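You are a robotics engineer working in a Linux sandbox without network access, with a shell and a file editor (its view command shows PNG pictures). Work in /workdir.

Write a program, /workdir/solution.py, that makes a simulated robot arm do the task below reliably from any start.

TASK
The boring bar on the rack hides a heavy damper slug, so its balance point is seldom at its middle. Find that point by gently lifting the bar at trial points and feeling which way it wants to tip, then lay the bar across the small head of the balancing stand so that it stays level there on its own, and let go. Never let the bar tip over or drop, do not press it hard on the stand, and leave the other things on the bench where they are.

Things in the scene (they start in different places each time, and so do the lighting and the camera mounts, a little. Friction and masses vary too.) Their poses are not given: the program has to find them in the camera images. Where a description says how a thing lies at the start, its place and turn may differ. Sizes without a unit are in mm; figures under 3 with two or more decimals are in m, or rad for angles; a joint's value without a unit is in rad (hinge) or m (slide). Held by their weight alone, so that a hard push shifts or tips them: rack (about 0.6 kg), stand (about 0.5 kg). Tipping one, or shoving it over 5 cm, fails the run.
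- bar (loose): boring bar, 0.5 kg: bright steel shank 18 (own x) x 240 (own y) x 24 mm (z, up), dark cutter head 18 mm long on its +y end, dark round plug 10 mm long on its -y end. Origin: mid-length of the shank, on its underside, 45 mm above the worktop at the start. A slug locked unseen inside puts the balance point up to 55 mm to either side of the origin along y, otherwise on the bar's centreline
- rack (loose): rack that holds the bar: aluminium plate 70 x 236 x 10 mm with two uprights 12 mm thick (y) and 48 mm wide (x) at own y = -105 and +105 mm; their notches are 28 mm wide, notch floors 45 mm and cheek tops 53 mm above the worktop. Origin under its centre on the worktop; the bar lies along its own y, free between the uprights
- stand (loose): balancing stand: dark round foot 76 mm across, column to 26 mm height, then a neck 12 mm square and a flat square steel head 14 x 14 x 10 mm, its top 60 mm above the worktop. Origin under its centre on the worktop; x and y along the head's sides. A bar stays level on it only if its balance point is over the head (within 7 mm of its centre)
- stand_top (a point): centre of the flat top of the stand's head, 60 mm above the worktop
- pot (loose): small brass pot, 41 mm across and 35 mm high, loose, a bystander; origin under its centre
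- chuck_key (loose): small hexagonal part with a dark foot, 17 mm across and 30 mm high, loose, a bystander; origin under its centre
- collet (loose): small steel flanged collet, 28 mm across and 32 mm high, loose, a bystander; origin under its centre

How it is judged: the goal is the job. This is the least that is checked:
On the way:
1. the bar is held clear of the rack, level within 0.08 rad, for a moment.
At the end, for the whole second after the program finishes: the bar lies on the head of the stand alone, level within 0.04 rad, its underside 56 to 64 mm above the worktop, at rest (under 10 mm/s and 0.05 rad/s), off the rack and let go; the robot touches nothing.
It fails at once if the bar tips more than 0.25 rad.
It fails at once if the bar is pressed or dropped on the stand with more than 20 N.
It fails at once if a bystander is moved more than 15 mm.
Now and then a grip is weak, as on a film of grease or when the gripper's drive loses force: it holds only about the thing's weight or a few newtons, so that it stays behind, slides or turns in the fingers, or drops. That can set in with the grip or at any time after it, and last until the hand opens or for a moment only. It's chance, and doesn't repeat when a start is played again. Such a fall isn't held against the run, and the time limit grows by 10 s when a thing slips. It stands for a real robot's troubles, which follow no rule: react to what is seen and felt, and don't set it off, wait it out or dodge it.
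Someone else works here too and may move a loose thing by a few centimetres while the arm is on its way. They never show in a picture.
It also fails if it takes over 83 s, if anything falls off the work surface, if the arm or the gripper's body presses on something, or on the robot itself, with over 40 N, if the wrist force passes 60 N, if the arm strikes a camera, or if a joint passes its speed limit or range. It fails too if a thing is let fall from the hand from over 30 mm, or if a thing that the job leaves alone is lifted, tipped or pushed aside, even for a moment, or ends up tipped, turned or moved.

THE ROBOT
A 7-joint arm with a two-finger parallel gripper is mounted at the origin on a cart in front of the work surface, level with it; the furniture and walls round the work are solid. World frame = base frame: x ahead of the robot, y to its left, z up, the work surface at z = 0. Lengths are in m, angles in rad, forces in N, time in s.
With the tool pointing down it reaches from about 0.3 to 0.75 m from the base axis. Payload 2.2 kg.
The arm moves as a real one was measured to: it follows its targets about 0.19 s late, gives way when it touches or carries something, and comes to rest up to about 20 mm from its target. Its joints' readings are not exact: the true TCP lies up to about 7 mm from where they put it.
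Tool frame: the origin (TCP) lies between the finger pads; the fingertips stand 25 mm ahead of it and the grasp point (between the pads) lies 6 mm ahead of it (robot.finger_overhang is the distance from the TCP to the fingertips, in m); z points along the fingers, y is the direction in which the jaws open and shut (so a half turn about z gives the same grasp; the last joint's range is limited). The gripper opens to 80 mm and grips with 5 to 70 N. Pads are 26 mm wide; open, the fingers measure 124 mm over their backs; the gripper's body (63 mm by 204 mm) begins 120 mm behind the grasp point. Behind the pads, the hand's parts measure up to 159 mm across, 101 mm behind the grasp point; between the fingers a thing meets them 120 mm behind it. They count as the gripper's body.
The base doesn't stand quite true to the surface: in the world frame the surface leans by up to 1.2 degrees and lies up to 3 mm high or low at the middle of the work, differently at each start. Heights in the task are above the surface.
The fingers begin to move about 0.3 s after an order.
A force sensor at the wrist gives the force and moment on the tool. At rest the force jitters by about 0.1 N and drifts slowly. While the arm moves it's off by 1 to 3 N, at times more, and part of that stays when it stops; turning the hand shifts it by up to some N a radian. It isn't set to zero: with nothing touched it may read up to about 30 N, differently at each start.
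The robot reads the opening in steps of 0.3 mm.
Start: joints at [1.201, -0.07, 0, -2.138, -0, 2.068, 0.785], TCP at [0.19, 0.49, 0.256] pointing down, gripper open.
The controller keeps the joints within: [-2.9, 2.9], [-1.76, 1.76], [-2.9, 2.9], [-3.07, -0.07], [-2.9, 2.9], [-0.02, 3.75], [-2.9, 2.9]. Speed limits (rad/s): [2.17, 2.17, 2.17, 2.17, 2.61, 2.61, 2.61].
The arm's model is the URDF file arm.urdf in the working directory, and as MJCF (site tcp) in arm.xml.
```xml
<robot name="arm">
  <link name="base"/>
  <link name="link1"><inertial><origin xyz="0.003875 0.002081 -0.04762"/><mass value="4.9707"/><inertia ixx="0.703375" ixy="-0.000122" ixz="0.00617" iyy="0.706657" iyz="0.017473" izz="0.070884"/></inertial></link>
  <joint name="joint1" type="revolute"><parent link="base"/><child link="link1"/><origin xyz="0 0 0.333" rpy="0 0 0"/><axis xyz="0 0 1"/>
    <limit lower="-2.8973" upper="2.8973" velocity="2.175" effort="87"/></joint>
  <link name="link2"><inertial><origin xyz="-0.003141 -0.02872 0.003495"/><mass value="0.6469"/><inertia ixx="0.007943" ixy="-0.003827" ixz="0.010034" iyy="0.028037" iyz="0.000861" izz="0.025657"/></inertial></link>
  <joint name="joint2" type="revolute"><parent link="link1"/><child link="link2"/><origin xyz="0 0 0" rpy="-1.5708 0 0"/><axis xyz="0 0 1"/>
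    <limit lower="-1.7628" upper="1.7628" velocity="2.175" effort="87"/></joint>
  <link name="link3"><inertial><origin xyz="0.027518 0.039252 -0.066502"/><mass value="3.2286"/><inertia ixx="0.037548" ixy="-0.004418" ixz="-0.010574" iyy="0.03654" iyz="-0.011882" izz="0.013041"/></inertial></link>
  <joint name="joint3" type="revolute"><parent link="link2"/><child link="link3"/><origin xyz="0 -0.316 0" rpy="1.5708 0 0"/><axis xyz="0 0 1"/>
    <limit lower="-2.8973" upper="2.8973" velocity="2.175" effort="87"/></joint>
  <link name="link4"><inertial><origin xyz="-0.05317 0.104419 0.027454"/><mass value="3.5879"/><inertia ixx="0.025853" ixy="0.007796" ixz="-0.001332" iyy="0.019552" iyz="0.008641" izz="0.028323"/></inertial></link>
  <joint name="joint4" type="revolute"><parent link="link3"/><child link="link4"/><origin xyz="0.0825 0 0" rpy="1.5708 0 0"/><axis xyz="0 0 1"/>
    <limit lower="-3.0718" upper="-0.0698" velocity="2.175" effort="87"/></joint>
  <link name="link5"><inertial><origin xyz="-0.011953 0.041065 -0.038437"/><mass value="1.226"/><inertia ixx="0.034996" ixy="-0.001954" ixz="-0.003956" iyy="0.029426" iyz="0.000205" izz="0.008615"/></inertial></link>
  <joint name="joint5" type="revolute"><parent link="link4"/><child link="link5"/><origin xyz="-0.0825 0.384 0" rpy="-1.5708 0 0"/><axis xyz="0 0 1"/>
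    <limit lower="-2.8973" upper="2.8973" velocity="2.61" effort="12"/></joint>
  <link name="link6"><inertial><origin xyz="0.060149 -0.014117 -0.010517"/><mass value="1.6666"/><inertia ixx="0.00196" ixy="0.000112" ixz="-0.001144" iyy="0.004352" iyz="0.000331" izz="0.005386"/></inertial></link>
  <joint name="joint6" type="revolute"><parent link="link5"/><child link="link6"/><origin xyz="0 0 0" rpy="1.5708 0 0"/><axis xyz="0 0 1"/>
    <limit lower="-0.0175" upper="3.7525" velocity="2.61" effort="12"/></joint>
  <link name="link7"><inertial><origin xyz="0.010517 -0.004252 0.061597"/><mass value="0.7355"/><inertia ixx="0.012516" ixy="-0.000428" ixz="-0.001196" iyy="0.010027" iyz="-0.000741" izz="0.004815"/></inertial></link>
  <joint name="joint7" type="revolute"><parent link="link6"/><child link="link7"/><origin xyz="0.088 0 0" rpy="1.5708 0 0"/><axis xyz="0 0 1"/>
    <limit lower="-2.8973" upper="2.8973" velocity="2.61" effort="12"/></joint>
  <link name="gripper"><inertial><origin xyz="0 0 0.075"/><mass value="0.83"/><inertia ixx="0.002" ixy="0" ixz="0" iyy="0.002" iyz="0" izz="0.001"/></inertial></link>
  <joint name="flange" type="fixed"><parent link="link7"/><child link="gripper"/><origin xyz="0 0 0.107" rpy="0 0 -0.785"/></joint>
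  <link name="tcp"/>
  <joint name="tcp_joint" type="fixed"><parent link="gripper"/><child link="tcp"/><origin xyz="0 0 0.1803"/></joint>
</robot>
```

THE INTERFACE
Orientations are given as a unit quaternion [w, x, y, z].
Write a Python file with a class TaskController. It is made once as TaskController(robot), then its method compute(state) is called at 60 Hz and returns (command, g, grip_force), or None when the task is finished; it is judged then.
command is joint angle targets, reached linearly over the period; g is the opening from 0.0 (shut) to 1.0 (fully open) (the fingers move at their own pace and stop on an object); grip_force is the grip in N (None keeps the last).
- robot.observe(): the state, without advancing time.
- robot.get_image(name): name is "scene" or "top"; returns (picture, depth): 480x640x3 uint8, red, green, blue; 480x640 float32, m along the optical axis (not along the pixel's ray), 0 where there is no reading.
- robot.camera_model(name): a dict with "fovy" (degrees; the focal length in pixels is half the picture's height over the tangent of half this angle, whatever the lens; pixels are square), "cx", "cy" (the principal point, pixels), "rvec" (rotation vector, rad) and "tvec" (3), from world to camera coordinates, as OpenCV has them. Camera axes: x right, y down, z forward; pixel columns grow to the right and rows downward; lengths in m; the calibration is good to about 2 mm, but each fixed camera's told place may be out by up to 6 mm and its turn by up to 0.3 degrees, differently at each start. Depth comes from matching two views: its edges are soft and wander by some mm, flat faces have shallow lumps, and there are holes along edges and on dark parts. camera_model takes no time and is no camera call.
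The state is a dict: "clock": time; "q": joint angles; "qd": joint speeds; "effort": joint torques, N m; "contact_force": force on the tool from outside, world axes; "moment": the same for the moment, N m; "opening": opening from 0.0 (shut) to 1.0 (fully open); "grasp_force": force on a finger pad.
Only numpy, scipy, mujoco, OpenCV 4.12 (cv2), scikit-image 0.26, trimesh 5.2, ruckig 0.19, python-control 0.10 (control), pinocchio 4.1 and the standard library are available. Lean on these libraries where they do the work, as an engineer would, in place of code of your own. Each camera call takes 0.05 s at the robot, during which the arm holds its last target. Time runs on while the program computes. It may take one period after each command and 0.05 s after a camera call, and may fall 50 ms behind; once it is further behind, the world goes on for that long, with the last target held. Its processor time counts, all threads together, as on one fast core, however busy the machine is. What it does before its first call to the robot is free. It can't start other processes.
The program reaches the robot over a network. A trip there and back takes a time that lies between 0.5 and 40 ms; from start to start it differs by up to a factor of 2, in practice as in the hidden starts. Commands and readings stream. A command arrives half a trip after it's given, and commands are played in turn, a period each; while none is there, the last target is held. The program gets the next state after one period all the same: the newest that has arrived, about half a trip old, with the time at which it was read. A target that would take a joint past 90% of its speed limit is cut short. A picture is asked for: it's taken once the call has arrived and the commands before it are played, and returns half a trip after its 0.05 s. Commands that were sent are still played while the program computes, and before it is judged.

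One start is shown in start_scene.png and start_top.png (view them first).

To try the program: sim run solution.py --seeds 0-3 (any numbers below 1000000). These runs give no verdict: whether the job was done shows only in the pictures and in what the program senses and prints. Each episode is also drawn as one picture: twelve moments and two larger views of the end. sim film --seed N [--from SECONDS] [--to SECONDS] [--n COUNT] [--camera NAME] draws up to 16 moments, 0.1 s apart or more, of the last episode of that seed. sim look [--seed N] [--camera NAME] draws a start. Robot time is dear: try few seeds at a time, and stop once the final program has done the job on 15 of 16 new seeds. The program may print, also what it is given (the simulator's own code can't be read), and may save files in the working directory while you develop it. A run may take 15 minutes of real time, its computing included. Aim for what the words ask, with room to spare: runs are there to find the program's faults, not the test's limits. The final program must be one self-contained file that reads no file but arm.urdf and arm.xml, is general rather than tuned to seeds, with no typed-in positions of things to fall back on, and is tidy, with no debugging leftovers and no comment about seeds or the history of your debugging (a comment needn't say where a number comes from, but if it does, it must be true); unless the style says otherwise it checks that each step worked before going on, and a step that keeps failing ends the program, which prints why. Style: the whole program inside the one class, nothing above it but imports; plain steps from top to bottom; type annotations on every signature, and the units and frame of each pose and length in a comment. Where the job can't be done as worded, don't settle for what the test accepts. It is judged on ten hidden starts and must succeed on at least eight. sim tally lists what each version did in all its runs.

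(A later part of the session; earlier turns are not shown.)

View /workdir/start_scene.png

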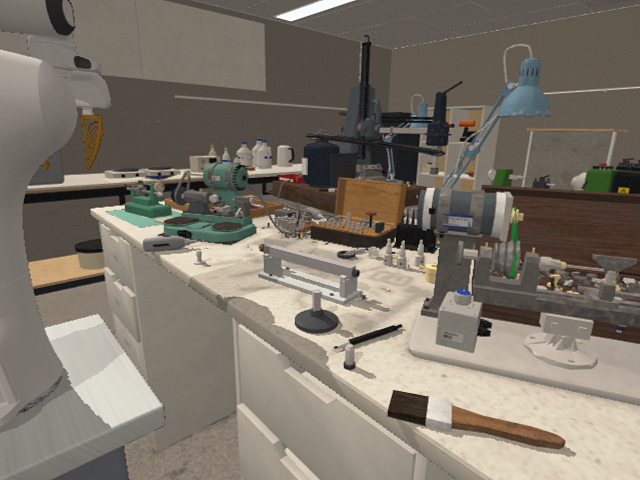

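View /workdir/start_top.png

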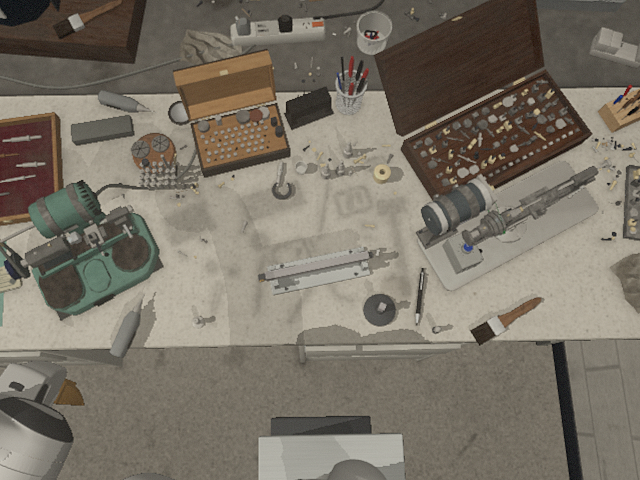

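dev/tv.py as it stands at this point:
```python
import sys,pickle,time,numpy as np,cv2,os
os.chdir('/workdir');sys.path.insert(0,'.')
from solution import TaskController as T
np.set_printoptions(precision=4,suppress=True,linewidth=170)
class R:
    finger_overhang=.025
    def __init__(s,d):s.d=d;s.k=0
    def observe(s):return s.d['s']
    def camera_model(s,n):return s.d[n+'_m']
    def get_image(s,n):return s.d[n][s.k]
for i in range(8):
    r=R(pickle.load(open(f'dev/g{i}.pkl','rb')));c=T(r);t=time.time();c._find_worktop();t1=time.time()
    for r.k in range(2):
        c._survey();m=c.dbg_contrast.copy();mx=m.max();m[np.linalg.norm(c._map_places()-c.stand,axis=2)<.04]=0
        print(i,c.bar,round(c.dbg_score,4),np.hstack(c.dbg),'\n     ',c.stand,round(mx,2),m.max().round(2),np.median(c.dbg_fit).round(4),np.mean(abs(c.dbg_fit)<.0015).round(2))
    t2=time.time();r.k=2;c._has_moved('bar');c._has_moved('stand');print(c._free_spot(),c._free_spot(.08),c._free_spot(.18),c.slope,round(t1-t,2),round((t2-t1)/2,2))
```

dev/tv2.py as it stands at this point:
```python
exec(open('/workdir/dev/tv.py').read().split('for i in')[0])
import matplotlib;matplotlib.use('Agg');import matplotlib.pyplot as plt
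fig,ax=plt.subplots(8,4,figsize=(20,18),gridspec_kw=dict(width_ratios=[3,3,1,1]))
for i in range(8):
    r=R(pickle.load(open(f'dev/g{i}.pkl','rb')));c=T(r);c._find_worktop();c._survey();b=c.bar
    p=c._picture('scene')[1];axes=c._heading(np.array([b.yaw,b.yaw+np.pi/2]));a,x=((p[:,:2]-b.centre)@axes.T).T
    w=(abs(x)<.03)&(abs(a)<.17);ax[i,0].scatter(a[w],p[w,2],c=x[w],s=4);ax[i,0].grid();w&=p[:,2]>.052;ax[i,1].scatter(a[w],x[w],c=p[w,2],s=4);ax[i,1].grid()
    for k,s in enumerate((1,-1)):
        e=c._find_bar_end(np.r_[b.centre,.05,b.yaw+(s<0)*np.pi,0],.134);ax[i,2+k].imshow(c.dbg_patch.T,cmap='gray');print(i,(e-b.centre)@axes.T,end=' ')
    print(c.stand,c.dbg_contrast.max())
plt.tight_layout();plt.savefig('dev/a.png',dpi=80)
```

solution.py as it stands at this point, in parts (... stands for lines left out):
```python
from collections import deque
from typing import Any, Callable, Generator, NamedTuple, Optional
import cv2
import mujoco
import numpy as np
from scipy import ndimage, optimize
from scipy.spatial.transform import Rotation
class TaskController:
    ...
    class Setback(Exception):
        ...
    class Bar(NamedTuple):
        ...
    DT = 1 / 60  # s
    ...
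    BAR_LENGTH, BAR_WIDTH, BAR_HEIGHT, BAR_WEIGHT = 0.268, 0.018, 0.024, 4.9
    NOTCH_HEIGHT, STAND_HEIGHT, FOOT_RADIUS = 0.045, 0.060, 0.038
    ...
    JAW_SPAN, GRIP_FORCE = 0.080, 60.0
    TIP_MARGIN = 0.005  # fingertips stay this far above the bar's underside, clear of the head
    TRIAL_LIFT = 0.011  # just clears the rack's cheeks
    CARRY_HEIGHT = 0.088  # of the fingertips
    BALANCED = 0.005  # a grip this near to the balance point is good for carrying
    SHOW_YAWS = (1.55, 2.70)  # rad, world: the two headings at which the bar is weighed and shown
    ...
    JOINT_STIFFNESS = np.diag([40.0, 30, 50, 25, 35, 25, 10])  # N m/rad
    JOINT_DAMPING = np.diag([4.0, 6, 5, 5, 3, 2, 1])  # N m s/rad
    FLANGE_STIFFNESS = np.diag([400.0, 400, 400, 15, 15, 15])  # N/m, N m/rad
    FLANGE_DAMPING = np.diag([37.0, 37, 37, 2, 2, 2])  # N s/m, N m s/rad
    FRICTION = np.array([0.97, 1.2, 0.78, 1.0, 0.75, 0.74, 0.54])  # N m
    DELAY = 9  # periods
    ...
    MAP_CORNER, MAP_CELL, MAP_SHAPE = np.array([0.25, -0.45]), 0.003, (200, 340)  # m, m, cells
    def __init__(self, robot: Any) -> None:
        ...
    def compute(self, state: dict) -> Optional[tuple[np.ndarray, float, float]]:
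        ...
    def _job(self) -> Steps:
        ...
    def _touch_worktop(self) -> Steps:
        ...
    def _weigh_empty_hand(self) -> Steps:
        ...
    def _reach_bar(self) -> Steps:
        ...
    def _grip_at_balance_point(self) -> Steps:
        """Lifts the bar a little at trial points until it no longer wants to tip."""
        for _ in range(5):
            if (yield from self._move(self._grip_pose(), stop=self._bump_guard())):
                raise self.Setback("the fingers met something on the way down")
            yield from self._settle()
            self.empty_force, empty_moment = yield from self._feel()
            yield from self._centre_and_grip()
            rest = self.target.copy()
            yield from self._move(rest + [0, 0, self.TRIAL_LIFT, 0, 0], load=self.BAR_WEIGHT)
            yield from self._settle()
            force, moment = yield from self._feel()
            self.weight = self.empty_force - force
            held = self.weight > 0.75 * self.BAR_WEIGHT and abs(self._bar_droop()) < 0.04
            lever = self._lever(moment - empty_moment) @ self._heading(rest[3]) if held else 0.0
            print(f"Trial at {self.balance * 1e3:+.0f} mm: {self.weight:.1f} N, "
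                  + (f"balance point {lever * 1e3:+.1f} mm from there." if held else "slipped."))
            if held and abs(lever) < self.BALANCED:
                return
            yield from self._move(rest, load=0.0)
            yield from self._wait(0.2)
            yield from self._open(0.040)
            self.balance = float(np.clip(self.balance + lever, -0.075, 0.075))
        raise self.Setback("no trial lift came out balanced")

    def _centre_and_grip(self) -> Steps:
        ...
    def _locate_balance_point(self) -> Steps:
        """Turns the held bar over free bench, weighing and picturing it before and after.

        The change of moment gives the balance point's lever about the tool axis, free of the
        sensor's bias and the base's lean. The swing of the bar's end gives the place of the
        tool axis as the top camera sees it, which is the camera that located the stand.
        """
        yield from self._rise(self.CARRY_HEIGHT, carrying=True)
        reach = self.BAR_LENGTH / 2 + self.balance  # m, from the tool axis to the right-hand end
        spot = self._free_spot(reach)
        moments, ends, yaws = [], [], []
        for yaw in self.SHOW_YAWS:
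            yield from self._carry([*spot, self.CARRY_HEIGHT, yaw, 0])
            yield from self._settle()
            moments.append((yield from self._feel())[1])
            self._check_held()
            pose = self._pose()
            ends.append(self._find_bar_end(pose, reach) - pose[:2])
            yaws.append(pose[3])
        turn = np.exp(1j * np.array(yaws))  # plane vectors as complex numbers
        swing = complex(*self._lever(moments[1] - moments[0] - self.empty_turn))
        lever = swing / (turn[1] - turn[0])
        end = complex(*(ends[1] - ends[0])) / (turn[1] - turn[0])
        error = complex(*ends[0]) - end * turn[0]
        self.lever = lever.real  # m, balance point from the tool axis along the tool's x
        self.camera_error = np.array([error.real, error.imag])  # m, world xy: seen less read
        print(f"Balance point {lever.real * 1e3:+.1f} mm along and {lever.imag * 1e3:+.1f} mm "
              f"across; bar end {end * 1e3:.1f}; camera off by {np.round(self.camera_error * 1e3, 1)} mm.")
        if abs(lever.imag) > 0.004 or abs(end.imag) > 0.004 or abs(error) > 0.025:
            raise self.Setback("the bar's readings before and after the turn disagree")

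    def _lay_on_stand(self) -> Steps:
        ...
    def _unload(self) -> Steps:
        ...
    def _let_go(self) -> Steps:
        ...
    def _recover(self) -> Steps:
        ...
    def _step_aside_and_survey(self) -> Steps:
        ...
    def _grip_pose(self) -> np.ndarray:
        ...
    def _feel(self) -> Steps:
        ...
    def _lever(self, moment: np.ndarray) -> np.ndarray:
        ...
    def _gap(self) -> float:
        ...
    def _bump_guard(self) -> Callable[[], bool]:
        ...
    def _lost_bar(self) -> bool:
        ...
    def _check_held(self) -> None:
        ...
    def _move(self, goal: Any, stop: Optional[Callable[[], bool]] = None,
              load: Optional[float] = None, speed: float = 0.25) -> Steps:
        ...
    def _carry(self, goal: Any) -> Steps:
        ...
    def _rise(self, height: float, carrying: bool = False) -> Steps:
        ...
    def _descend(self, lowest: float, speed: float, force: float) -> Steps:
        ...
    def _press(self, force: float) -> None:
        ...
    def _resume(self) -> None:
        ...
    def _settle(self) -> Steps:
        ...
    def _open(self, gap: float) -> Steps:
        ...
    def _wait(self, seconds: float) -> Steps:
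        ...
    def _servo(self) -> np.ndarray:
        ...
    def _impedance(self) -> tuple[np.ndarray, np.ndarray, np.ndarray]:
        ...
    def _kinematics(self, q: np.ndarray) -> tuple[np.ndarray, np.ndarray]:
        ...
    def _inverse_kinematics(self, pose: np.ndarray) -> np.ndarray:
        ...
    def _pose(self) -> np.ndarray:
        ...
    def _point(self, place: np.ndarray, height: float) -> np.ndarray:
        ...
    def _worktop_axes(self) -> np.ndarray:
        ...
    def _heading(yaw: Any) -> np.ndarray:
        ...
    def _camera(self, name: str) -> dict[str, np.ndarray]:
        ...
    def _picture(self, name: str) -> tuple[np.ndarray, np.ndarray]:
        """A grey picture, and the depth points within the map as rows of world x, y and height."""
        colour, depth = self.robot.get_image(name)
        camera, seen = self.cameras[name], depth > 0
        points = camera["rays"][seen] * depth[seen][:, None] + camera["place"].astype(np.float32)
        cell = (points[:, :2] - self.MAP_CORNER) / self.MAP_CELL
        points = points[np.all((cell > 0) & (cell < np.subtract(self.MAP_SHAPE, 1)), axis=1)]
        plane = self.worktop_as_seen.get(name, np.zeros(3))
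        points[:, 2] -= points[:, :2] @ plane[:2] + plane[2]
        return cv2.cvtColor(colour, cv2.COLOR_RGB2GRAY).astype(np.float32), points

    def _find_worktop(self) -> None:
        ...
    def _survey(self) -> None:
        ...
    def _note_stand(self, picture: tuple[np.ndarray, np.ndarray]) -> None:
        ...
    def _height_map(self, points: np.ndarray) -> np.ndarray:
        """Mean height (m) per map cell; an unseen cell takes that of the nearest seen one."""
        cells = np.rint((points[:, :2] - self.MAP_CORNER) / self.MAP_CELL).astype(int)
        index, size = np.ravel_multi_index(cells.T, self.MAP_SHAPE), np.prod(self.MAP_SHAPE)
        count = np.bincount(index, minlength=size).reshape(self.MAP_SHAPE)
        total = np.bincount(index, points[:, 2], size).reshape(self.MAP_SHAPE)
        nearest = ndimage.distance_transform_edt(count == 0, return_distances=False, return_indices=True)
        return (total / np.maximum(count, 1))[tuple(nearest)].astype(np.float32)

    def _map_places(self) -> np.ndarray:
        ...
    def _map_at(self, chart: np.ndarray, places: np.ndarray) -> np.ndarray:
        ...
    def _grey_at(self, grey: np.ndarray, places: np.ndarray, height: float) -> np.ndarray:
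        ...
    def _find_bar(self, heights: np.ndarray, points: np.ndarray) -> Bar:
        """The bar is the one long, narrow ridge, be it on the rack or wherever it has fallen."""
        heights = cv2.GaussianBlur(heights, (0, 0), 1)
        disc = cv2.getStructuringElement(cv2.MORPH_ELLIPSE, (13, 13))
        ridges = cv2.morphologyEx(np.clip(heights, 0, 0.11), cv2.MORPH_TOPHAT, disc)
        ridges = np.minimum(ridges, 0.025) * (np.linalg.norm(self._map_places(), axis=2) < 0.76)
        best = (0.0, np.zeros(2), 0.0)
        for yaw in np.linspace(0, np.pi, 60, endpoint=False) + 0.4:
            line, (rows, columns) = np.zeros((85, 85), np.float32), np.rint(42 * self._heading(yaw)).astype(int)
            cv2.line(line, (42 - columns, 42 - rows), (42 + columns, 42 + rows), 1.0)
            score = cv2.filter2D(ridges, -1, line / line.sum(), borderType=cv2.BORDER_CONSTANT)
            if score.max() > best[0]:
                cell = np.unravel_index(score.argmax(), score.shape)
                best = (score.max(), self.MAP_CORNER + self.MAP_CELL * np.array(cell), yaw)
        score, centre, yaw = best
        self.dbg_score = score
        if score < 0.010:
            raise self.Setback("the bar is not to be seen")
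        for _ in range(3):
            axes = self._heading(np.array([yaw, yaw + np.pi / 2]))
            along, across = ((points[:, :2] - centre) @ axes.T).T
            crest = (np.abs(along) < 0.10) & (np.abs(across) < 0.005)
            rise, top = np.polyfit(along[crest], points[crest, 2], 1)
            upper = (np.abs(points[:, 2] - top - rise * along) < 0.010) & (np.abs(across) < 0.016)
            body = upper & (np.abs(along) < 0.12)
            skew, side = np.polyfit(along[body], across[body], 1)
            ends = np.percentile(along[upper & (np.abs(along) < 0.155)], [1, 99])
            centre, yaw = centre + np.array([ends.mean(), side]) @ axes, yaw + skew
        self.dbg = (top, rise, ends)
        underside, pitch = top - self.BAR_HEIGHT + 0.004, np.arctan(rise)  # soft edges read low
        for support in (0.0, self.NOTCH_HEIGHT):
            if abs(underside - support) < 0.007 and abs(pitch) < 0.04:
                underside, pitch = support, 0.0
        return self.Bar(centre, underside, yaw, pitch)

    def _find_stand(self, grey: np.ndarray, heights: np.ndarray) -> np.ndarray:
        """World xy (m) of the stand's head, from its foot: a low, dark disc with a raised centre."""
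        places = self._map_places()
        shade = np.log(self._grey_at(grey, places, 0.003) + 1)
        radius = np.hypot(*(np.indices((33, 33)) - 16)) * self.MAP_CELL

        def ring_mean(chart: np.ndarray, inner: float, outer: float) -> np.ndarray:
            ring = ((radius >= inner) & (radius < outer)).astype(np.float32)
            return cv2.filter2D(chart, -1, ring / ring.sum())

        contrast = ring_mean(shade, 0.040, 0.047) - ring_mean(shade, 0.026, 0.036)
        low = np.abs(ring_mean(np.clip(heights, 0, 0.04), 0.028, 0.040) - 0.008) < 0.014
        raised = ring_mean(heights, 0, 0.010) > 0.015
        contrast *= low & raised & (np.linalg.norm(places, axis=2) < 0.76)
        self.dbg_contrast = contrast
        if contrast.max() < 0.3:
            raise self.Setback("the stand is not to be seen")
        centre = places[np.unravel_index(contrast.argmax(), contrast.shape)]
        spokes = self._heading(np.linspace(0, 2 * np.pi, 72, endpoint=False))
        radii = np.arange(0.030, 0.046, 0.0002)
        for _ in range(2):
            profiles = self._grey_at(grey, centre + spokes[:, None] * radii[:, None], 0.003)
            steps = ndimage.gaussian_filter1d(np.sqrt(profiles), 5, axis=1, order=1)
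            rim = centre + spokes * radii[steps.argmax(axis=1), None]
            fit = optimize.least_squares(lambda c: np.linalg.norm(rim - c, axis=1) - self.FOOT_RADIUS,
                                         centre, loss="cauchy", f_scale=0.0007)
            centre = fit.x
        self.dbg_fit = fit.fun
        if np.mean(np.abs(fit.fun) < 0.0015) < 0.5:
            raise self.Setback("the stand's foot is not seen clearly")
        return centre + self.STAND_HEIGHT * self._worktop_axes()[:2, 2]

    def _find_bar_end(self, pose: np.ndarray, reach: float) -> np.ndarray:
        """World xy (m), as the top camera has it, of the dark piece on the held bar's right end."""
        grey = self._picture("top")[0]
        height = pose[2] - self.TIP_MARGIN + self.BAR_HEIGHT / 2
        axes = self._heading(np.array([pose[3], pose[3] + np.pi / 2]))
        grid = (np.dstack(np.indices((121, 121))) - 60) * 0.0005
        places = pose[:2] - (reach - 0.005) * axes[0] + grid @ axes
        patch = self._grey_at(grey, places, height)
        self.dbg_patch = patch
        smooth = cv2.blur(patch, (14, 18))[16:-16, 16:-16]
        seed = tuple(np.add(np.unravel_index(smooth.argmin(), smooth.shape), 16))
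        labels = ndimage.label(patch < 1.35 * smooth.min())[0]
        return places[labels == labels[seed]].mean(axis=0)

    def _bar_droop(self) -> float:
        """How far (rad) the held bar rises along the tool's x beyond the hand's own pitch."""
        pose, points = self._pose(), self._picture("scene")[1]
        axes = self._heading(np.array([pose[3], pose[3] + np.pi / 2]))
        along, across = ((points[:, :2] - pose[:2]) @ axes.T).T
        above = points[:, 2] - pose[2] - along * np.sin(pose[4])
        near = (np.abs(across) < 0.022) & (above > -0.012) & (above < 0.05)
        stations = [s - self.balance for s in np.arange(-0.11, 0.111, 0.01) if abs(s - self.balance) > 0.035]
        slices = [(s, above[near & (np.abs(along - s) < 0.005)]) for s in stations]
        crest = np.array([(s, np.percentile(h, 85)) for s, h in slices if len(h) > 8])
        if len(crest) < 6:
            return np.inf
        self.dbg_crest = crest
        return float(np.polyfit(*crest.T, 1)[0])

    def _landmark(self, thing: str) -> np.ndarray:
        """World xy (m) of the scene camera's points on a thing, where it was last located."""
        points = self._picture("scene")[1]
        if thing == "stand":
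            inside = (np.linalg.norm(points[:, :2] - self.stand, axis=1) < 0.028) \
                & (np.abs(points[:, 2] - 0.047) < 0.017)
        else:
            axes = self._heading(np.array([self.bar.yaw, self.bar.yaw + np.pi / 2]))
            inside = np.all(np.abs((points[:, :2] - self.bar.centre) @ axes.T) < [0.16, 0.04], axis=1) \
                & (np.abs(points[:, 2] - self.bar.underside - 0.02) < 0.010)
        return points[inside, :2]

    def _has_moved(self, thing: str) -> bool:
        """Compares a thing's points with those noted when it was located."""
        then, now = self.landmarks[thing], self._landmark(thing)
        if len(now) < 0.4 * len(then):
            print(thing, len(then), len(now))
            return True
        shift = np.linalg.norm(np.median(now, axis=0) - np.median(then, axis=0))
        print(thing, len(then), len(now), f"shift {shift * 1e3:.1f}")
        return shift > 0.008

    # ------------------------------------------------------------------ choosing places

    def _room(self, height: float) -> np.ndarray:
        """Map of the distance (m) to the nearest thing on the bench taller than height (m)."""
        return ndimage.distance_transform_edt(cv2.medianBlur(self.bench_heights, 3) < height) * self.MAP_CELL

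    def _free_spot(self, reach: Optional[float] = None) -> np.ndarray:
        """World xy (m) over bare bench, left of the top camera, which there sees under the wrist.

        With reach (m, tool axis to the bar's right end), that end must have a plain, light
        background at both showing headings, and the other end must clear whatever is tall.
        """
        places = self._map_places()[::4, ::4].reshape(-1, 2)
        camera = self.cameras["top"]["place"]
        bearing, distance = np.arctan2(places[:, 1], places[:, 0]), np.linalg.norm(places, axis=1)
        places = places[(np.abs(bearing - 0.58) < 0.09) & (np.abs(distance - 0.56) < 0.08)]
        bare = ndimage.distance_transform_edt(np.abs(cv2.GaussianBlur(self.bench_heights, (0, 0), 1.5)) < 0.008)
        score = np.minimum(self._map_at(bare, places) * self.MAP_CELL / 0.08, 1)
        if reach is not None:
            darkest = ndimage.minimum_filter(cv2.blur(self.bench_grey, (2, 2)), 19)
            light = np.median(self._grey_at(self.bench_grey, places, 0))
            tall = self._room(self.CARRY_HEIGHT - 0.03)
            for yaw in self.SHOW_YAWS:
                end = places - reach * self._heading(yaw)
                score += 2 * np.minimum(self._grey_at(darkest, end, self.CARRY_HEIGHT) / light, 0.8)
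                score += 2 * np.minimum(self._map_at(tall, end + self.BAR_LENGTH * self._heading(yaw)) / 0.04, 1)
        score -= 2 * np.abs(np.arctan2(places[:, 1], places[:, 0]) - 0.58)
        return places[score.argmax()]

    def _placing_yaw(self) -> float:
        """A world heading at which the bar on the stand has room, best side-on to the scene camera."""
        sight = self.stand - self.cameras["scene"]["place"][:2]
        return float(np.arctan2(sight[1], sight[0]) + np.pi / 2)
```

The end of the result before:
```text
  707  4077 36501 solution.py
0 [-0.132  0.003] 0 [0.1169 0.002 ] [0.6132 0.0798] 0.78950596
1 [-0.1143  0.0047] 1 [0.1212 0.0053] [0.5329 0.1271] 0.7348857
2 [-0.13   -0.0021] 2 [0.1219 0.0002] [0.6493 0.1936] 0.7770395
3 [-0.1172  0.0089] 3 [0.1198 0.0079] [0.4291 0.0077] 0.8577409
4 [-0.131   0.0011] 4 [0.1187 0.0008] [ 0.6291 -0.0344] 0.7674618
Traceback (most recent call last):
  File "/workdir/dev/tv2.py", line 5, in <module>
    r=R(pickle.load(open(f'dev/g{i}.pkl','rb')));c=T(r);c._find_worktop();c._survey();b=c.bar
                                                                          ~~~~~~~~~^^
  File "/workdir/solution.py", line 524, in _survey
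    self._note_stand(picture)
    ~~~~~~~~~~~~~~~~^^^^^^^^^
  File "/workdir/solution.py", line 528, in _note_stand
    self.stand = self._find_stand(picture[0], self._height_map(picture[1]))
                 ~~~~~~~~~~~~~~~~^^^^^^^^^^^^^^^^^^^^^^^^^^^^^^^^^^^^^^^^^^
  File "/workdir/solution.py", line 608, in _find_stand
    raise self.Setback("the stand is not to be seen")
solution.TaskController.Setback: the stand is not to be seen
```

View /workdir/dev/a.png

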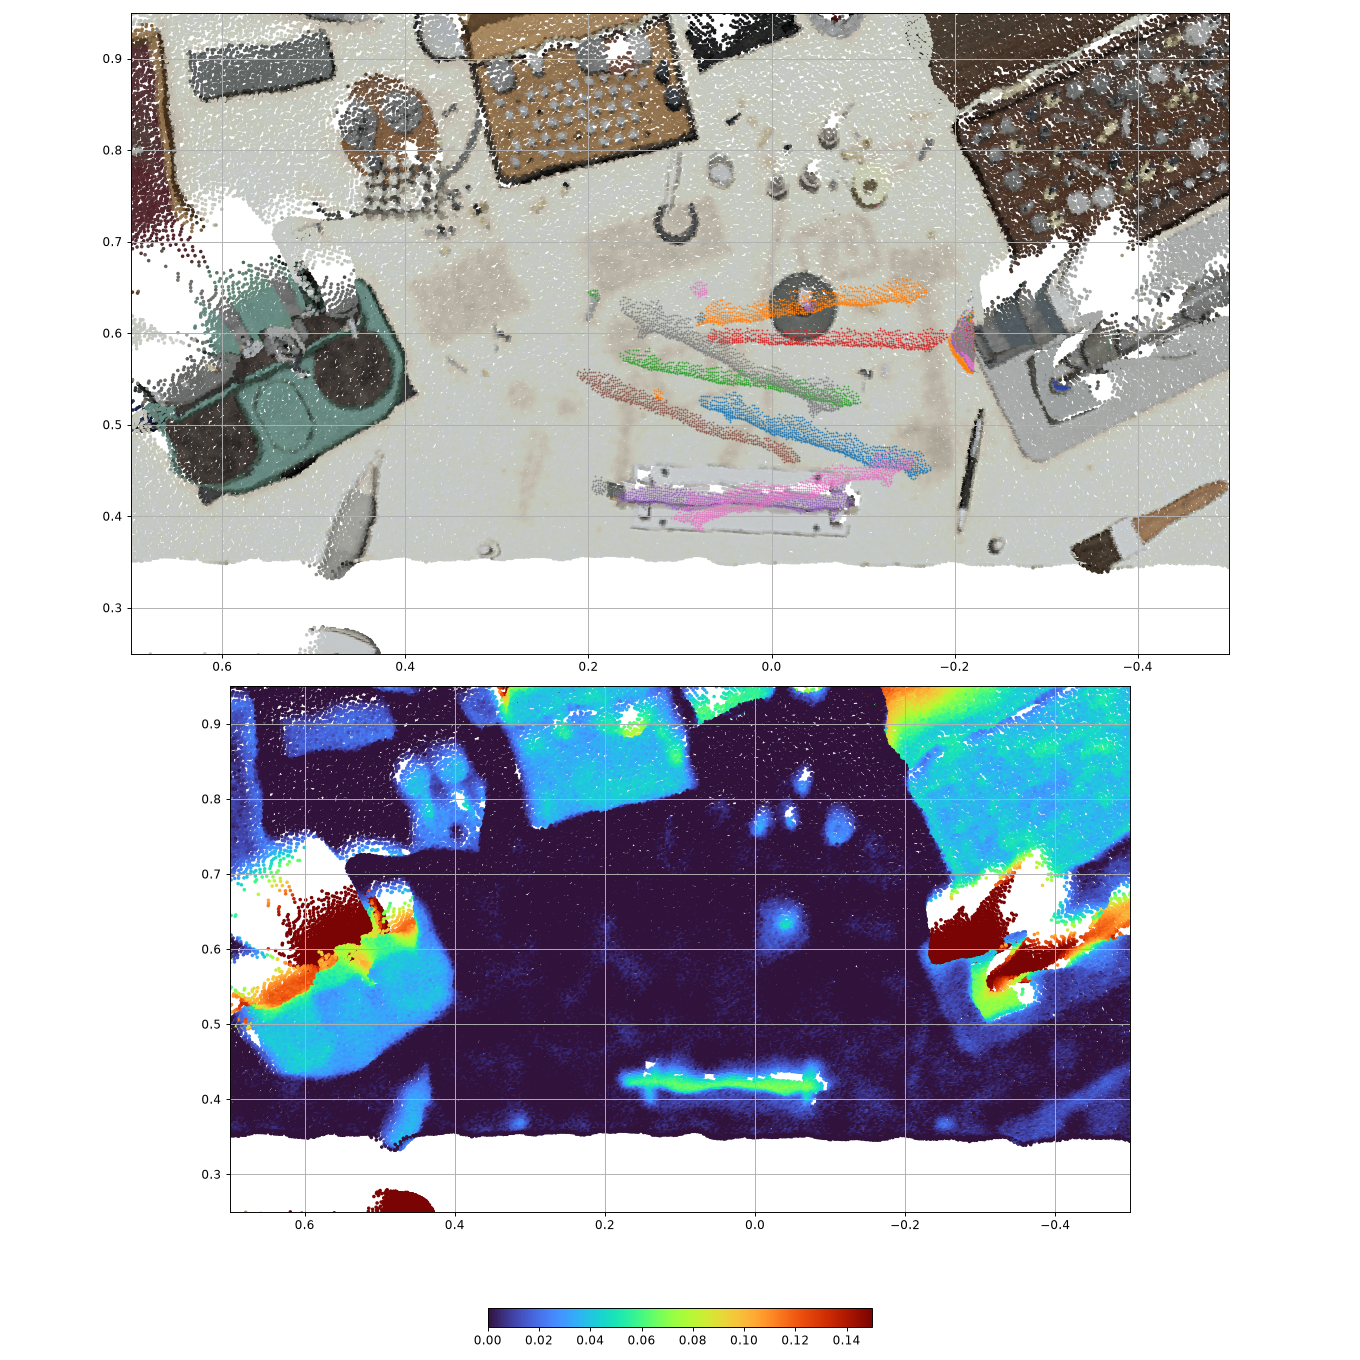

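```bash
cd /workdir; cat > dev/tv3.py <<'E'
exec(open('/workdir/dev/tv.py').read().split('for i in')[0])
import matplotlib;matplotlib.use('Agg');import matplotlib.pyplot as plt
r=R(pickle.load(open(f'dev/g5.pkl','rb')));c=T(r);c._find_worktop();print(c.worktop_as_seen)
try:c._survey()
except Exception as e:print(e)
fig,ax=plt.subplots(2,1,figsize=(12,14));ax[0].imshow(c.bench_heights,vmin=-.01,vmax=.07,cmap='turbo');ax[1].imshow(c.dbg_contrast);plt.tight_layout();plt.savefig('dev/a.png',dpi=80)
E
python dev/tv3.py; sed -n 1,30p solution.py | cat -A | head -20
```

View /workdir/dev/a.png

```text
{'top': array([-0.0039,  0.0176, -0.011 ]), 'scene': array([ 0.0025,  0.0159, -0.0034])}
the stand is not to be seen
from collections import deque$
from typing import Any, Callable, Generator, NamedTuple, Optional$
$
import cv2$
import mujoco$
import numpy as np$
from scipy import ndimage, optimize$
from scipy.spatial.transform import Rotation$
$
$
class TaskController:$
    """Finds the boring bar's balance point by feel and lays the bar on the stand.$
$
    Units: m, rad, N, s. Points are in the world (base) frame unless said otherwise.$
    A "height" is measured from the worktop. A "pose" is [x, y, height, yaw, pitch] of the$
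    fingertips' midpoint: yaw is the heading of the tool's x axis, along which the held bar$
    lies, and pitch is how far that axis rises from the worktop.$
    """$
$
    class Setback(Exception):$
```

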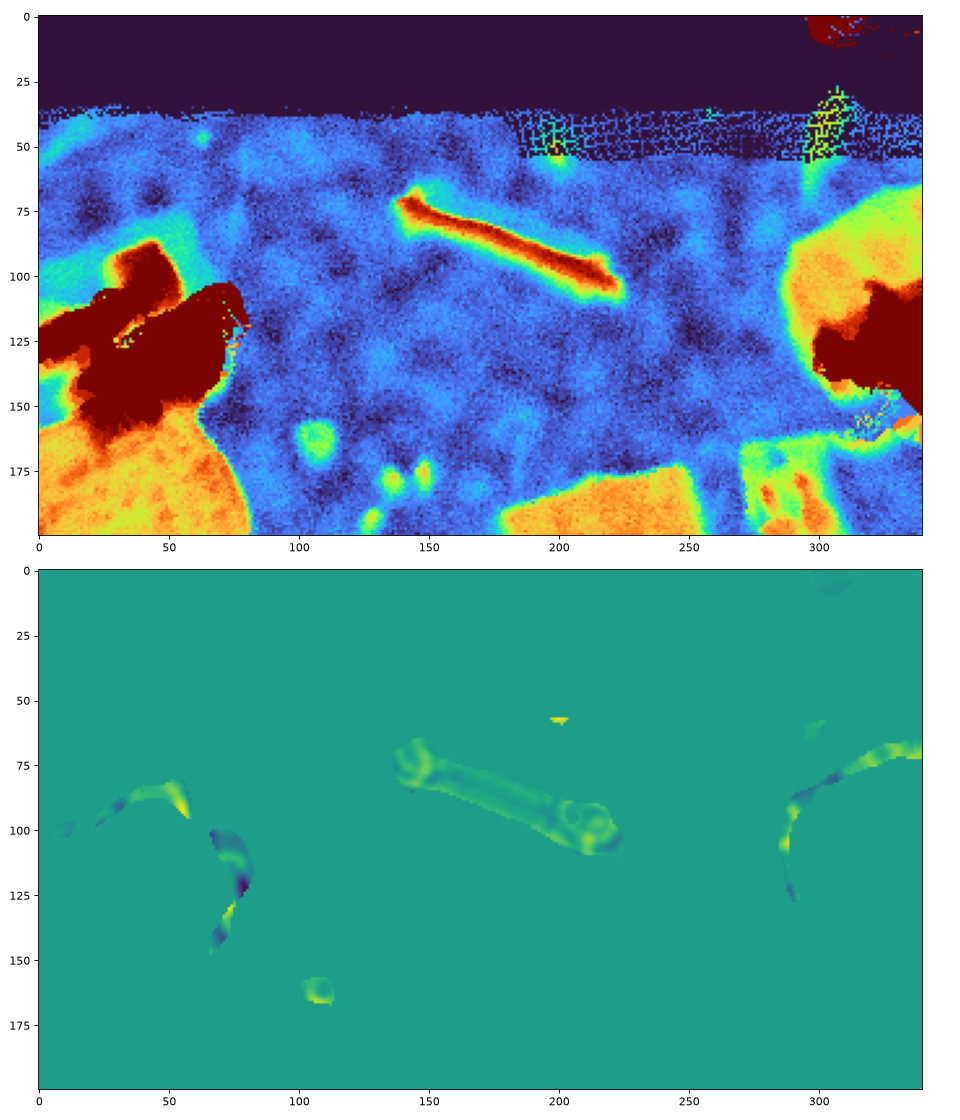

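```bash
cd /workdir; python - <<'E'
s=open('solution.py').read()
s=s.replace('''        points = points[np.all((cell > 0) & (cell < np.subtract(self.MAP_SHAPE, 1)), axis=1)]
''','''        mapped = np.all((cell > 0) & (cell < np.subtract(self.MAP_SHAPE, 1)), axis=1)
        points = points[mapped & (points[:, 2] > -0.04)]
''')
s=s.replace('''        nearest = ndimage.distance_transform_edt(count == 0, return_distances=False, return_indices=True)
        return (total / np.maximum(count, 1))[tuple(nearest)].astype(np.float32)''','''        distance, nearest = ndimage.distance_transform_edt(count == 0, return_indices=True)
        heights = (total / np.maximum(count, 1))[tuple(nearest)]
        return np.where(distance < 5, heights, -0.02).astype(np.float32)''')
s=s.replace("an unseen cell takes that of the nearest seen one.","small holes are filled, and wide gaps read -0.02.")
open('solution.py','w').write(s)
E
python dev/tv2.py
```

View /workdir/dev/a.png

```text
0 [-0.132  0.003] 0 [0.1169 0.002 ] [0.6132 0.0798] 0.78950596
1 [-0.1143  0.0047] 1 [0.1212 0.0053] [0.5329 0.1271] 0.7348857
2 [-0.13   -0.0021] 2 [0.1219 0.0002] [0.6493 0.1936] 0.7770395
3 [-0.1172  0.0089] 3 [0.1198 0.0079] [0.4291 0.0077] 0.8577409
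4 [-0.131   0.0011] 4 [0.1187 0.0008] [ 0.6291 -0.0344] 0.7674618
5 [-0.1203  0.0059] 5 [ 0.1208 -0.0002] [0.4073 0.1482] 0.8748565
6 [-0.1266  0.0011] 6 [ 0.1236 -0.0025] [0.6442 0.0765] 0.65912247
7 [-0.1189  0.0053] 7 [0.1114 0.0086] [0.4303 0.1894] 0.9407306
```

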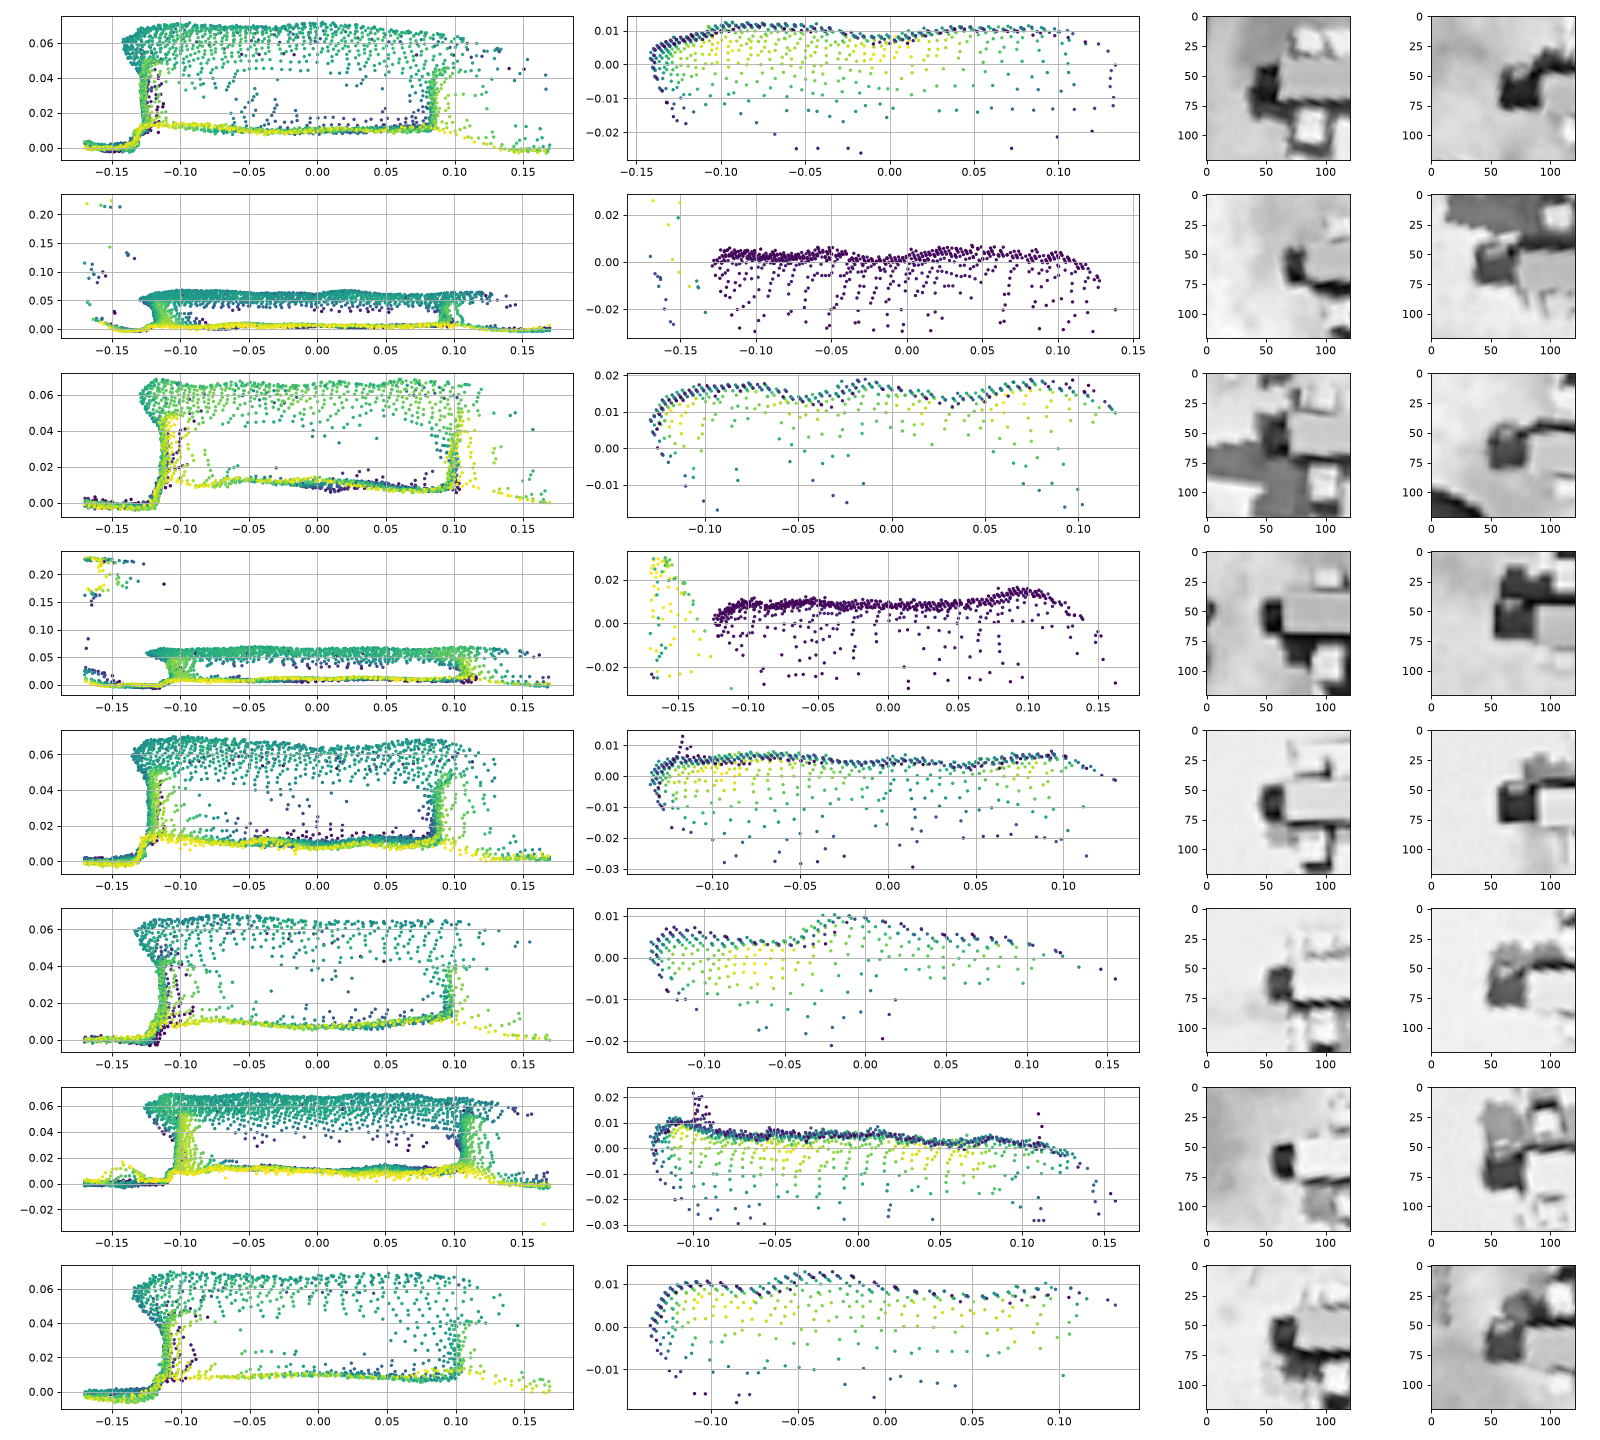

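```bash
cd /workdir; python - <<'E'
s=open('solution.py').read()
def between(a,b,new):
    global s
    i=s.index(a);j=s.index(b,i);s=s[:i]+new+s[j:]
between('        self.dbg = (top','    def _find_stand','''        underside, pitch = top - self.BAR_HEIGHT + 0.008, np.arctan(rise)  # soft edges read low
        side_view = self._top_edge(centre, yaw, top, pitch, np.arange(-0.11, 0.10, 0.01))
        if side_view is not None:
            underside, pitch = side_view[0] - self.BAR_HEIGHT, side_view[1]
        self.dbg = (top, rise, underside, pitch)
        for support in (0.0, self.NOTCH_HEIGHT):
            if abs(underside - support) < 0.007 and abs(pitch) < 0.04:
                underside, pitch = support, 0.0
        return self.Bar(centre, underside, yaw, pitch)

''')
between('    def _find_bar_end','    # ------------------------------------------------------------------ choosing','''    def _find_bar_end(self, pose: np.ndarray, reach: float) -> np.ndarray:
        """World xy (m), as the top camera has it, of the held shank's right-hand end.

        An outline of the end (background, plug, sides, top face) is slid over the picture to
        where those four regions, each of one shade, explain it best.
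        """
        height, step = pose[2] - self.TIP_MARGIN + self.BAR_HEIGHT, 0.0005  # m: top face, pixel
        axes = self._heading(np.array([pose[3], pose[3] + np.pi / 2]))
        guess = pose[:2] - (reach - 0.012) * axes[0]
        grid = (np.dstack(np.indices((161, 161))) - 80) * step
        grey = np.mean([self._picture("top")[0] for _ in range(2)], axis=0)
        patch = np.log(self._grey_at(grey, guess + grid @ axes, height) + 1).astype(np.float32)
        sight = self.cameras["top"]["place"] - self._point(guess, height)
        parallax = axes @ sight[:2] / sight[2]  # shift per m below the top face

        def outline(corners: list) -> np.ndarray:
            """Mask of a convex solid given by its corners: along, across, below the top (m)."""
            solid = np.array(corners)
            pixels = (solid[:, :2] + solid[:, 2:] * parallax) / step + [34, 40]
            hull = cv2.convexHull(np.rint(pixels[:, ::-1] * 16).astype(np.int32))
            return cv2.fillConvexPoly(np.zeros((59, 81), np.float32), hull, 1.0, shift=4) > 0

        face = [(a, side * (self.BAR_WIDTH - step) / 2, 0) for a in (step / 2, 0.03) for side in (-1, 1)]
        top = outline(face)
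        shank = outline(face + [(a, c, self.BAR_HEIGHT) for a, c, _ in face])
        plug = outline([(a, 0.0075 * np.cos(t), self.BAR_HEIGHT / 2 + 0.0075 * np.sin(t))
                        for a in (-0.0095, 0) for t in np.arange(0, 2 * np.pi, 0.4)]) & ~top
        near = ndimage.binary_dilation(plug | shank, iterations=9)
        regions = [top, plug, shank & ~top & ~plug, near & ~shank & ~plug]
        means = [cv2.matchTemplate(patch, (r / r.sum()).astype(np.float32), cv2.TM_CCORR) for r in regions]
        mean = sum(m * r.sum() for m, r in zip(means, regions)) / near.sum()
        explained = sum((m - mean) ** 2 * r.sum() for m, r in zip(means, regions)) / near.sum()
        spread = cv2.matchTemplate(patch ** 2, (near / near.sum()).astype(np.float32), cv2.TM_CCORR) - mean ** 2
        fit = explained / (spread + 0.003) * (means[1] < np.minimum(means[0], means[3]) - 0.1)
        best = np.unravel_index(fit.argmax(), fit.shape)
        self.dbg_patch = (patch, regions, best, fit.max())
        if fit.max() < 0.35:
            raise self.Setback("the held bar's end is not to be seen")
        return guess + (np.add(best, [34, 40]) - 80) * step @ axes

    def _top_edge(self, place: np.ndarray, yaw: float, height: float, pitch: float,
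                  stations: np.ndarray) -> Optional[tuple[float, float]]:
        """The bar's top as the scene camera sees it: height (m) at a world xy place, and pitch.

        It is sought about the given height and pitch, at stations (m) from place along yaw.
        """
        points = self._picture("scene")[1]
        along, across = self._heading(np.array([yaw, yaw + np.pi / 2])) @ (points[:, :2] - place).T
        near = (np.abs(across) < 0.022) & (np.abs(points[:, 2] - height - along * pitch) < 0.028)
        slices = [(s, points[near & (np.abs(along - s) < 0.006), 2]) for s in stations]
        edge = np.array([(s, np.percentile(heights, 95)) for s, heights in slices if len(heights) > 8])
        if len(edge) < 8:
            return None
        rise, top = stats.theilslopes(edge[:, 1], edge[:, 0], method="joint")[:2]
        return top + 0.002, np.arctan(rise)  # the soft edge reads low

    def _bar_droop(self) -> float:
        """How far (rad) the held bar rises along the tool's x beyond the hand's own pitch."""
        pose = self._pose()
        stations = np.arange(-0.11, 0.10, 0.01) - self.balance
        top = pose[2] - self.TIP_MARGIN + self.BAR_HEIGHT
        edge = self._top_edge(pose[:2], pose[3], top, pose[4], stations[np.abs(stations) > 0.04])
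        print("edge", edge and np.round([edge[0] - top, edge[1] - pose[4]], 4))
        return np.inf if edge is None else edge[1] - pose[4]

    def _landmark(self, thing: str) -> np.ndarray:
        """A few lengths (m) that fix a thing in the scene camera's depth, where it was located."""
        points = self._picture("scene")[1]
        if thing == "stand":
            offsets = points[np.abs(points[:, 2] - 0.047) < 0.017, :2] - self.stand
            offsets = offsets[np.linalg.norm(offsets, axis=1) < 0.028]
            print("n", len(offsets))
            return np.median(offsets, axis=0) if len(offsets) > 6 else np.full(2, np.nan)
        bar = self.bar
        along, across = self._heading(np.array([bar.yaw, bar.yaw + np.pi / 2])) @ (points[:, :2] - bar.centre).T
        above = points[:, 2] - bar.underside - along * bar.pitch
        body = (np.abs(along) < 0.17) & (np.abs(across) < 0.035) & (np.abs(above - 0.019) < 0.008)
        halves = [across[body & (np.abs(along - middle) < 0.05)] for middle in (-0.06, 0.06)]
        if min(map(len, halves)) < 20:
            return np.full(3, np.nan)
        return np.array([np.percentile(along[body], 3), *map(np.median, halves)])

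    def _has_moved(self, thing: str) -> bool:
        """Compares a thing's landmark with the one noted when it was located."""
        then, now = self.landmarks[thing], self._landmark(thing)
        print(thing, np.round((now - then) * 1e3, 1))
        return not np.allclose(now, then, atol=0.008, equal_nan=True)

''')
s=s.replace("import ndimage, optimize","import ndimage, optimize, stats")
open('solution.py','w').write(s)
E
cat > dev/wrap.py <<'E'

import pickle
_Base=TaskController
class _Rec:
    def __init__(s,r,own):s.r=r;s.own=own;s.finger_overhang=r.finger_overhang
    def observe(s):return s.r.observe()
    def camera_model(s,n):return s.r.camera_model(n)
    def get_image(s,n):
        im=s.r.get_image(n);s.own.shots.append(dict(name=n,im=im,s=s.own.state,tag=s.own.tag(),t=s.own.state['clock']));return im
class TaskController(_Base):
    def __init__(self,robot):
        self.log=[];self.shots=[];self.ends=[];super().__init__(_Rec(robot,self))
    def tag(self):
        g=getattr(self,'steps',None);n=[]
        while g is not None and hasattr(g,'gi_code'):n.append(g.gi_code.co_name);g=g.gi_yieldfrom
        n=[a for a in n if a!='_job'];return n[0] if n else ''
    def _find_bar_end(self,pose,reach):
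        try:return super()._find_bar_end(pose,reach)
        finally:self.ends.append(dict(pose=pose,reach=reach,k=len(self.shots),dbg=getattr(self,'dbg_patch',None)))
    def _job(self):
        yield from super()._job()
        print('finished at',self.state['clock'])
        if EVAL:
            yield from self._rise(.16);yield from self._move(self.aside,speed=.4);self._picture('top');self._picture('top');self._picture('scene')
    def compute(self,s):
        try: out=super().compute(s)
        except Exception:
            import traceback;traceback.print_exc();out=None
        if hasattr(self,'target'):
            tip,R=self._kinematics(s['q'])
            self.log.append(dict(s,p=self._pose()[:3],R=R,pt=self.target[:3].copy(),tag=self.tag(),qc=self.command,g=self.gap))
        if out is None:
            k=int(abs(self.robot.camera_model("top")["tvec"][0])*1e7);print('log',k)
            keep={a:getattr(self,a,None) for a in('slope','level','worktop_as_seen','stand','lever','camera_error','balance')}
            pickle.dump(dict(log=self.log,shots=self.shots,ends=self.ends,keep=keep,cam={n:self.robot.camera_model(n) for n in('top','scene')}),open(f'/workdir/dev/r_{k}.pkl','wb'))
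        return out
E
cat > dev/go.sh <<'E'
cd /workdir; (cat solution.py; echo; echo "EVAL=${2:-1}"; cat dev/wrap.py) > dev/run.py; sim run dev/run.py --seeds $1
E
OMP_NUM_THREADS=1 python dev/tv.py | grep -v '^n'
```

```text
0 Bar(centre=array([ 0.4862, -0.0449]), underside=0.045, yaw=np.float64(1.2632258940986327), pitch=0.0) 0.025 [ 0.0626 -0.0205  0.0466 -0.0212] 
      [0.6132 0.0798] 0.79 0.2 0.0 1.0
0 Bar(centre=array([ 0.4853, -0.0483]), underside=0.045, yaw=np.float64(1.270596666831443), pitch=0.0) 0.025 [ 0.0616  0.0173  0.0464 -0.0194] 
      [0.6132 0.0799] 0.79 0.2 0.0 1.0
bar [-1.2 -0.1  0.7]
stand [-1.9  0.5]
[0.514 0.33 ] [0.514 0.342] [0.514 0.33 ] [-0.0012  0.0124] 0.05 0.31
1 Bar(centre=array([ 0.6314, -0.0467]), underside=0.045, yaw=np.float64(1.7019291282323006), pitch=0.0) 0.0248 [ 0.0573  0.0433  0.0405 -0.0289] 
      [0.5329 0.1271] 0.73 0.21 -0.0002 1.0
1 Bar(centre=array([ 0.6308, -0.0392]), underside=0.045, yaw=np.float64(1.6974304126394593), pitch=0.0) 0.0248 [ 0.0597 -0.0292  0.0403 -0.0307] 
      [0.5329 0.127 ] 0.73 0.2 -0.0002 1.0
bar [ 0.7  0.6 -0.4]
stand [ 0.2 -0.6]
[0.502 0.33 ] [0.466 0.294] [0.454 0.294] [-0.0076  0.0012] 0.05 0.3
2 Bar(centre=array([0.5496, 0.0343]), underside=0.045, yaw=np.float64(1.3924094579244386), pitch=0.0) 0.025 [ 0.053  -0.0428  0.0445  0.0061] 
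      [0.6493 0.1936] 0.78 0.26 0.0006 0.89
2 Bar(centre=array([0.5502, 0.0328]), underside=0.045, yaw=np.float64(1.403126255509475), pitch=0.0) 0.025 [ 0.0609 -0.0241  0.0442  0.0017] 
      [0.6493 0.1936] 0.78 0.23 0.0006 0.89
bar [-0.7  0.2 -0.6]
stand [-2.4 -1.3]
[0.502 0.33 ] [0.502 0.342] [0.502 0.342] [0.0086 0.0171] 0.04 0.3
3 Bar(centre=array([ 0.5934, -0.0595]), underside=0.045, yaw=np.float64(1.5545083681517027), pitch=0.0) 0.0249 [ 0.0505 -0.0564  0.0435  0.0031] 
      [0.4291 0.0077] 0.86 0.2 -0.0005 0.97
3 Bar(centre=array([ 0.5932, -0.0645]), underside=0.045, yaw=np.float64(1.555687683313791), pitch=0.0) 0.0246 [0.0544 0.0591 0.0436 0.0065] 
      [0.4291 0.0077] 0.86 0.24 -0.0004 0.99
bar [ 0.4  0.2 -0. ]
stand [ 0.3 -1.5]
[0.49  0.318] [0.49 0.27] [0.49  0.318] [0.0233 0.0026] 0.05 0.31
4 Bar(centre=array([0.4177, 0.0446]), underside=0.045, yaw=np.float64(1.5436527372922773), pitch=0.0) 0.025 [ 0.0596 -0.0368  0.0443 -0.02  ] 
      [ 0.6291 -0.0344] 0.77 0.22 -0.0002 1.0
4 Bar(centre=array([0.4167, 0.0445]), underside=0.045, yaw=np.float64(1.5504956189892636), pitch=0.0) 0.025 [ 0.0628 -0.0398  0.0446 -0.016 ] 
      [ 0.6291 -0.0344] 0.77 0.21 -0.0002 0.99
bar [ 1.2 -0.3 -2. ]
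stand [-0.3  0.3]
[0.466 0.306] [0.466 0.306] [0.466 0.306] [-0.0107 -0.0033] 0.05 0.31
5 Bar(centre=array([0.506, 0.087]), underside=0.045, yaw=np.float64(1.2127837536192674), pitch=0.0) 0.0249 [ 0.0589  0.0883  0.043  -0.0105] 
      [0.4073 0.1482] 0.87 0.26 -0.0004 1.0
5 Bar(centre=array([0.5076, 0.0898]), underside=0.045, yaw=np.float64(1.2045039040621912), pitch=0.0) 0.025 [ 0.0599  0.0368  0.0451 -0.0074] 
      [0.4073 0.1482] 0.88 0.27 -0.0004 1.0
bar [0.5 1.6 0.2]
stand [0.1 4.4]
[0.466 0.306] [0.466 0.306] [0.466 0.306] [-0.0007  0.0168] 0.05 0.3
6 Bar(centre=array([ 0.4284, -0.0257]), underside=0.045, yaw=np.float64(1.8106526416800246), pitch=0.0) 0.025 [ 0.0623  0.024   0.0459 -0.0016] 
      [0.6442 0.0765] 0.66 0.19 0.0001 0.97
6 Bar(centre=array([ 0.4278, -0.023 ]), underside=0.045, yaw=np.float64(1.827323897402699), pitch=0.0) 0.025 [ 0.0605  0.0165  0.0456 -0.0095] 
      [0.6442 0.0765] 0.66 0.19 0.0 0.97
bar [ 0.3 -1.  -0.2]
stand [-0.4 -2.5]
[0.49  0.318] [0.454 0.294] [0.49  0.318] [-0.0093  0.0004] 0.05 0.3
7 Bar(centre=array([0.5702, 0.0418]), underside=0.045, yaw=np.float64(1.1303965807773024), pitch=0.0) 0.0249 [ 0.0569  0.0395  0.0458 -0.0017] 
      [0.4303 0.1894] 0.94 0.22 -0.0004 1.0
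7 Bar(centre=array([0.5703, 0.0398]), underside=0.045, yaw=np.float64(1.1112491014878434), pitch=0.0) 0.0249 [ 0.0574  0.0577  0.0448 -0.0018] 
      [0.4303 0.1893] 0.94 0.24 -0.0004 1.0
bar [-0.7 -0.1 -3. ]
stand [1.1 0.4]
[0.466 0.306] [0.466 0.306] [0.466 0.306] [0.0149 0.0156] 0.04 0.3
```

```bash
cd /workdir; sed -i 's/abs(self._bar_droop()) < 0.04/abs(self._bar_droop()) < 0.06/; s/< 0.007 and abs(pitch) < 0.04/< 0.008 and abs(pitch) < 0.05/' solution.py; bash dev/go.sh 0
```

```text
seed 0: ran (47.42 s, 0.24 s of it while the program computed)
  peaks (forces smoothed over 0.04 s; joint_speed as a share of its limit): {'wrist_N': 12.63, 'joint_speed': 0.74}
  printed:
    n 24
    bar [ 0.1  0.5 -1.4]
    bar [1.6 0.1 0.7]
    edge [0.0019 0.0151]
    Trial at +0 mm: 5.2 N, balance point -51.1 mm from there.
    Trial at -51 mm: -3.4 N, slipped.
    edge [ 0.0171 -0.0835]
    Trial at -51 mm: 4.8 N, slipped.
    edge [ 0.0073 -0.0641]
    Trial at -51 mm: 5.0 N, slipped.
    edge [ 0.0098 -0.0784]
    Trial at -51 mm: 5.1 N, slipped.
    46.0 s: no trial lift came out balanced; starting afresh.
    Giving up: no recovery
    log 670517
seed 0 drawn, picture: /workdir/pics/film_10_0.png
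1 run
```

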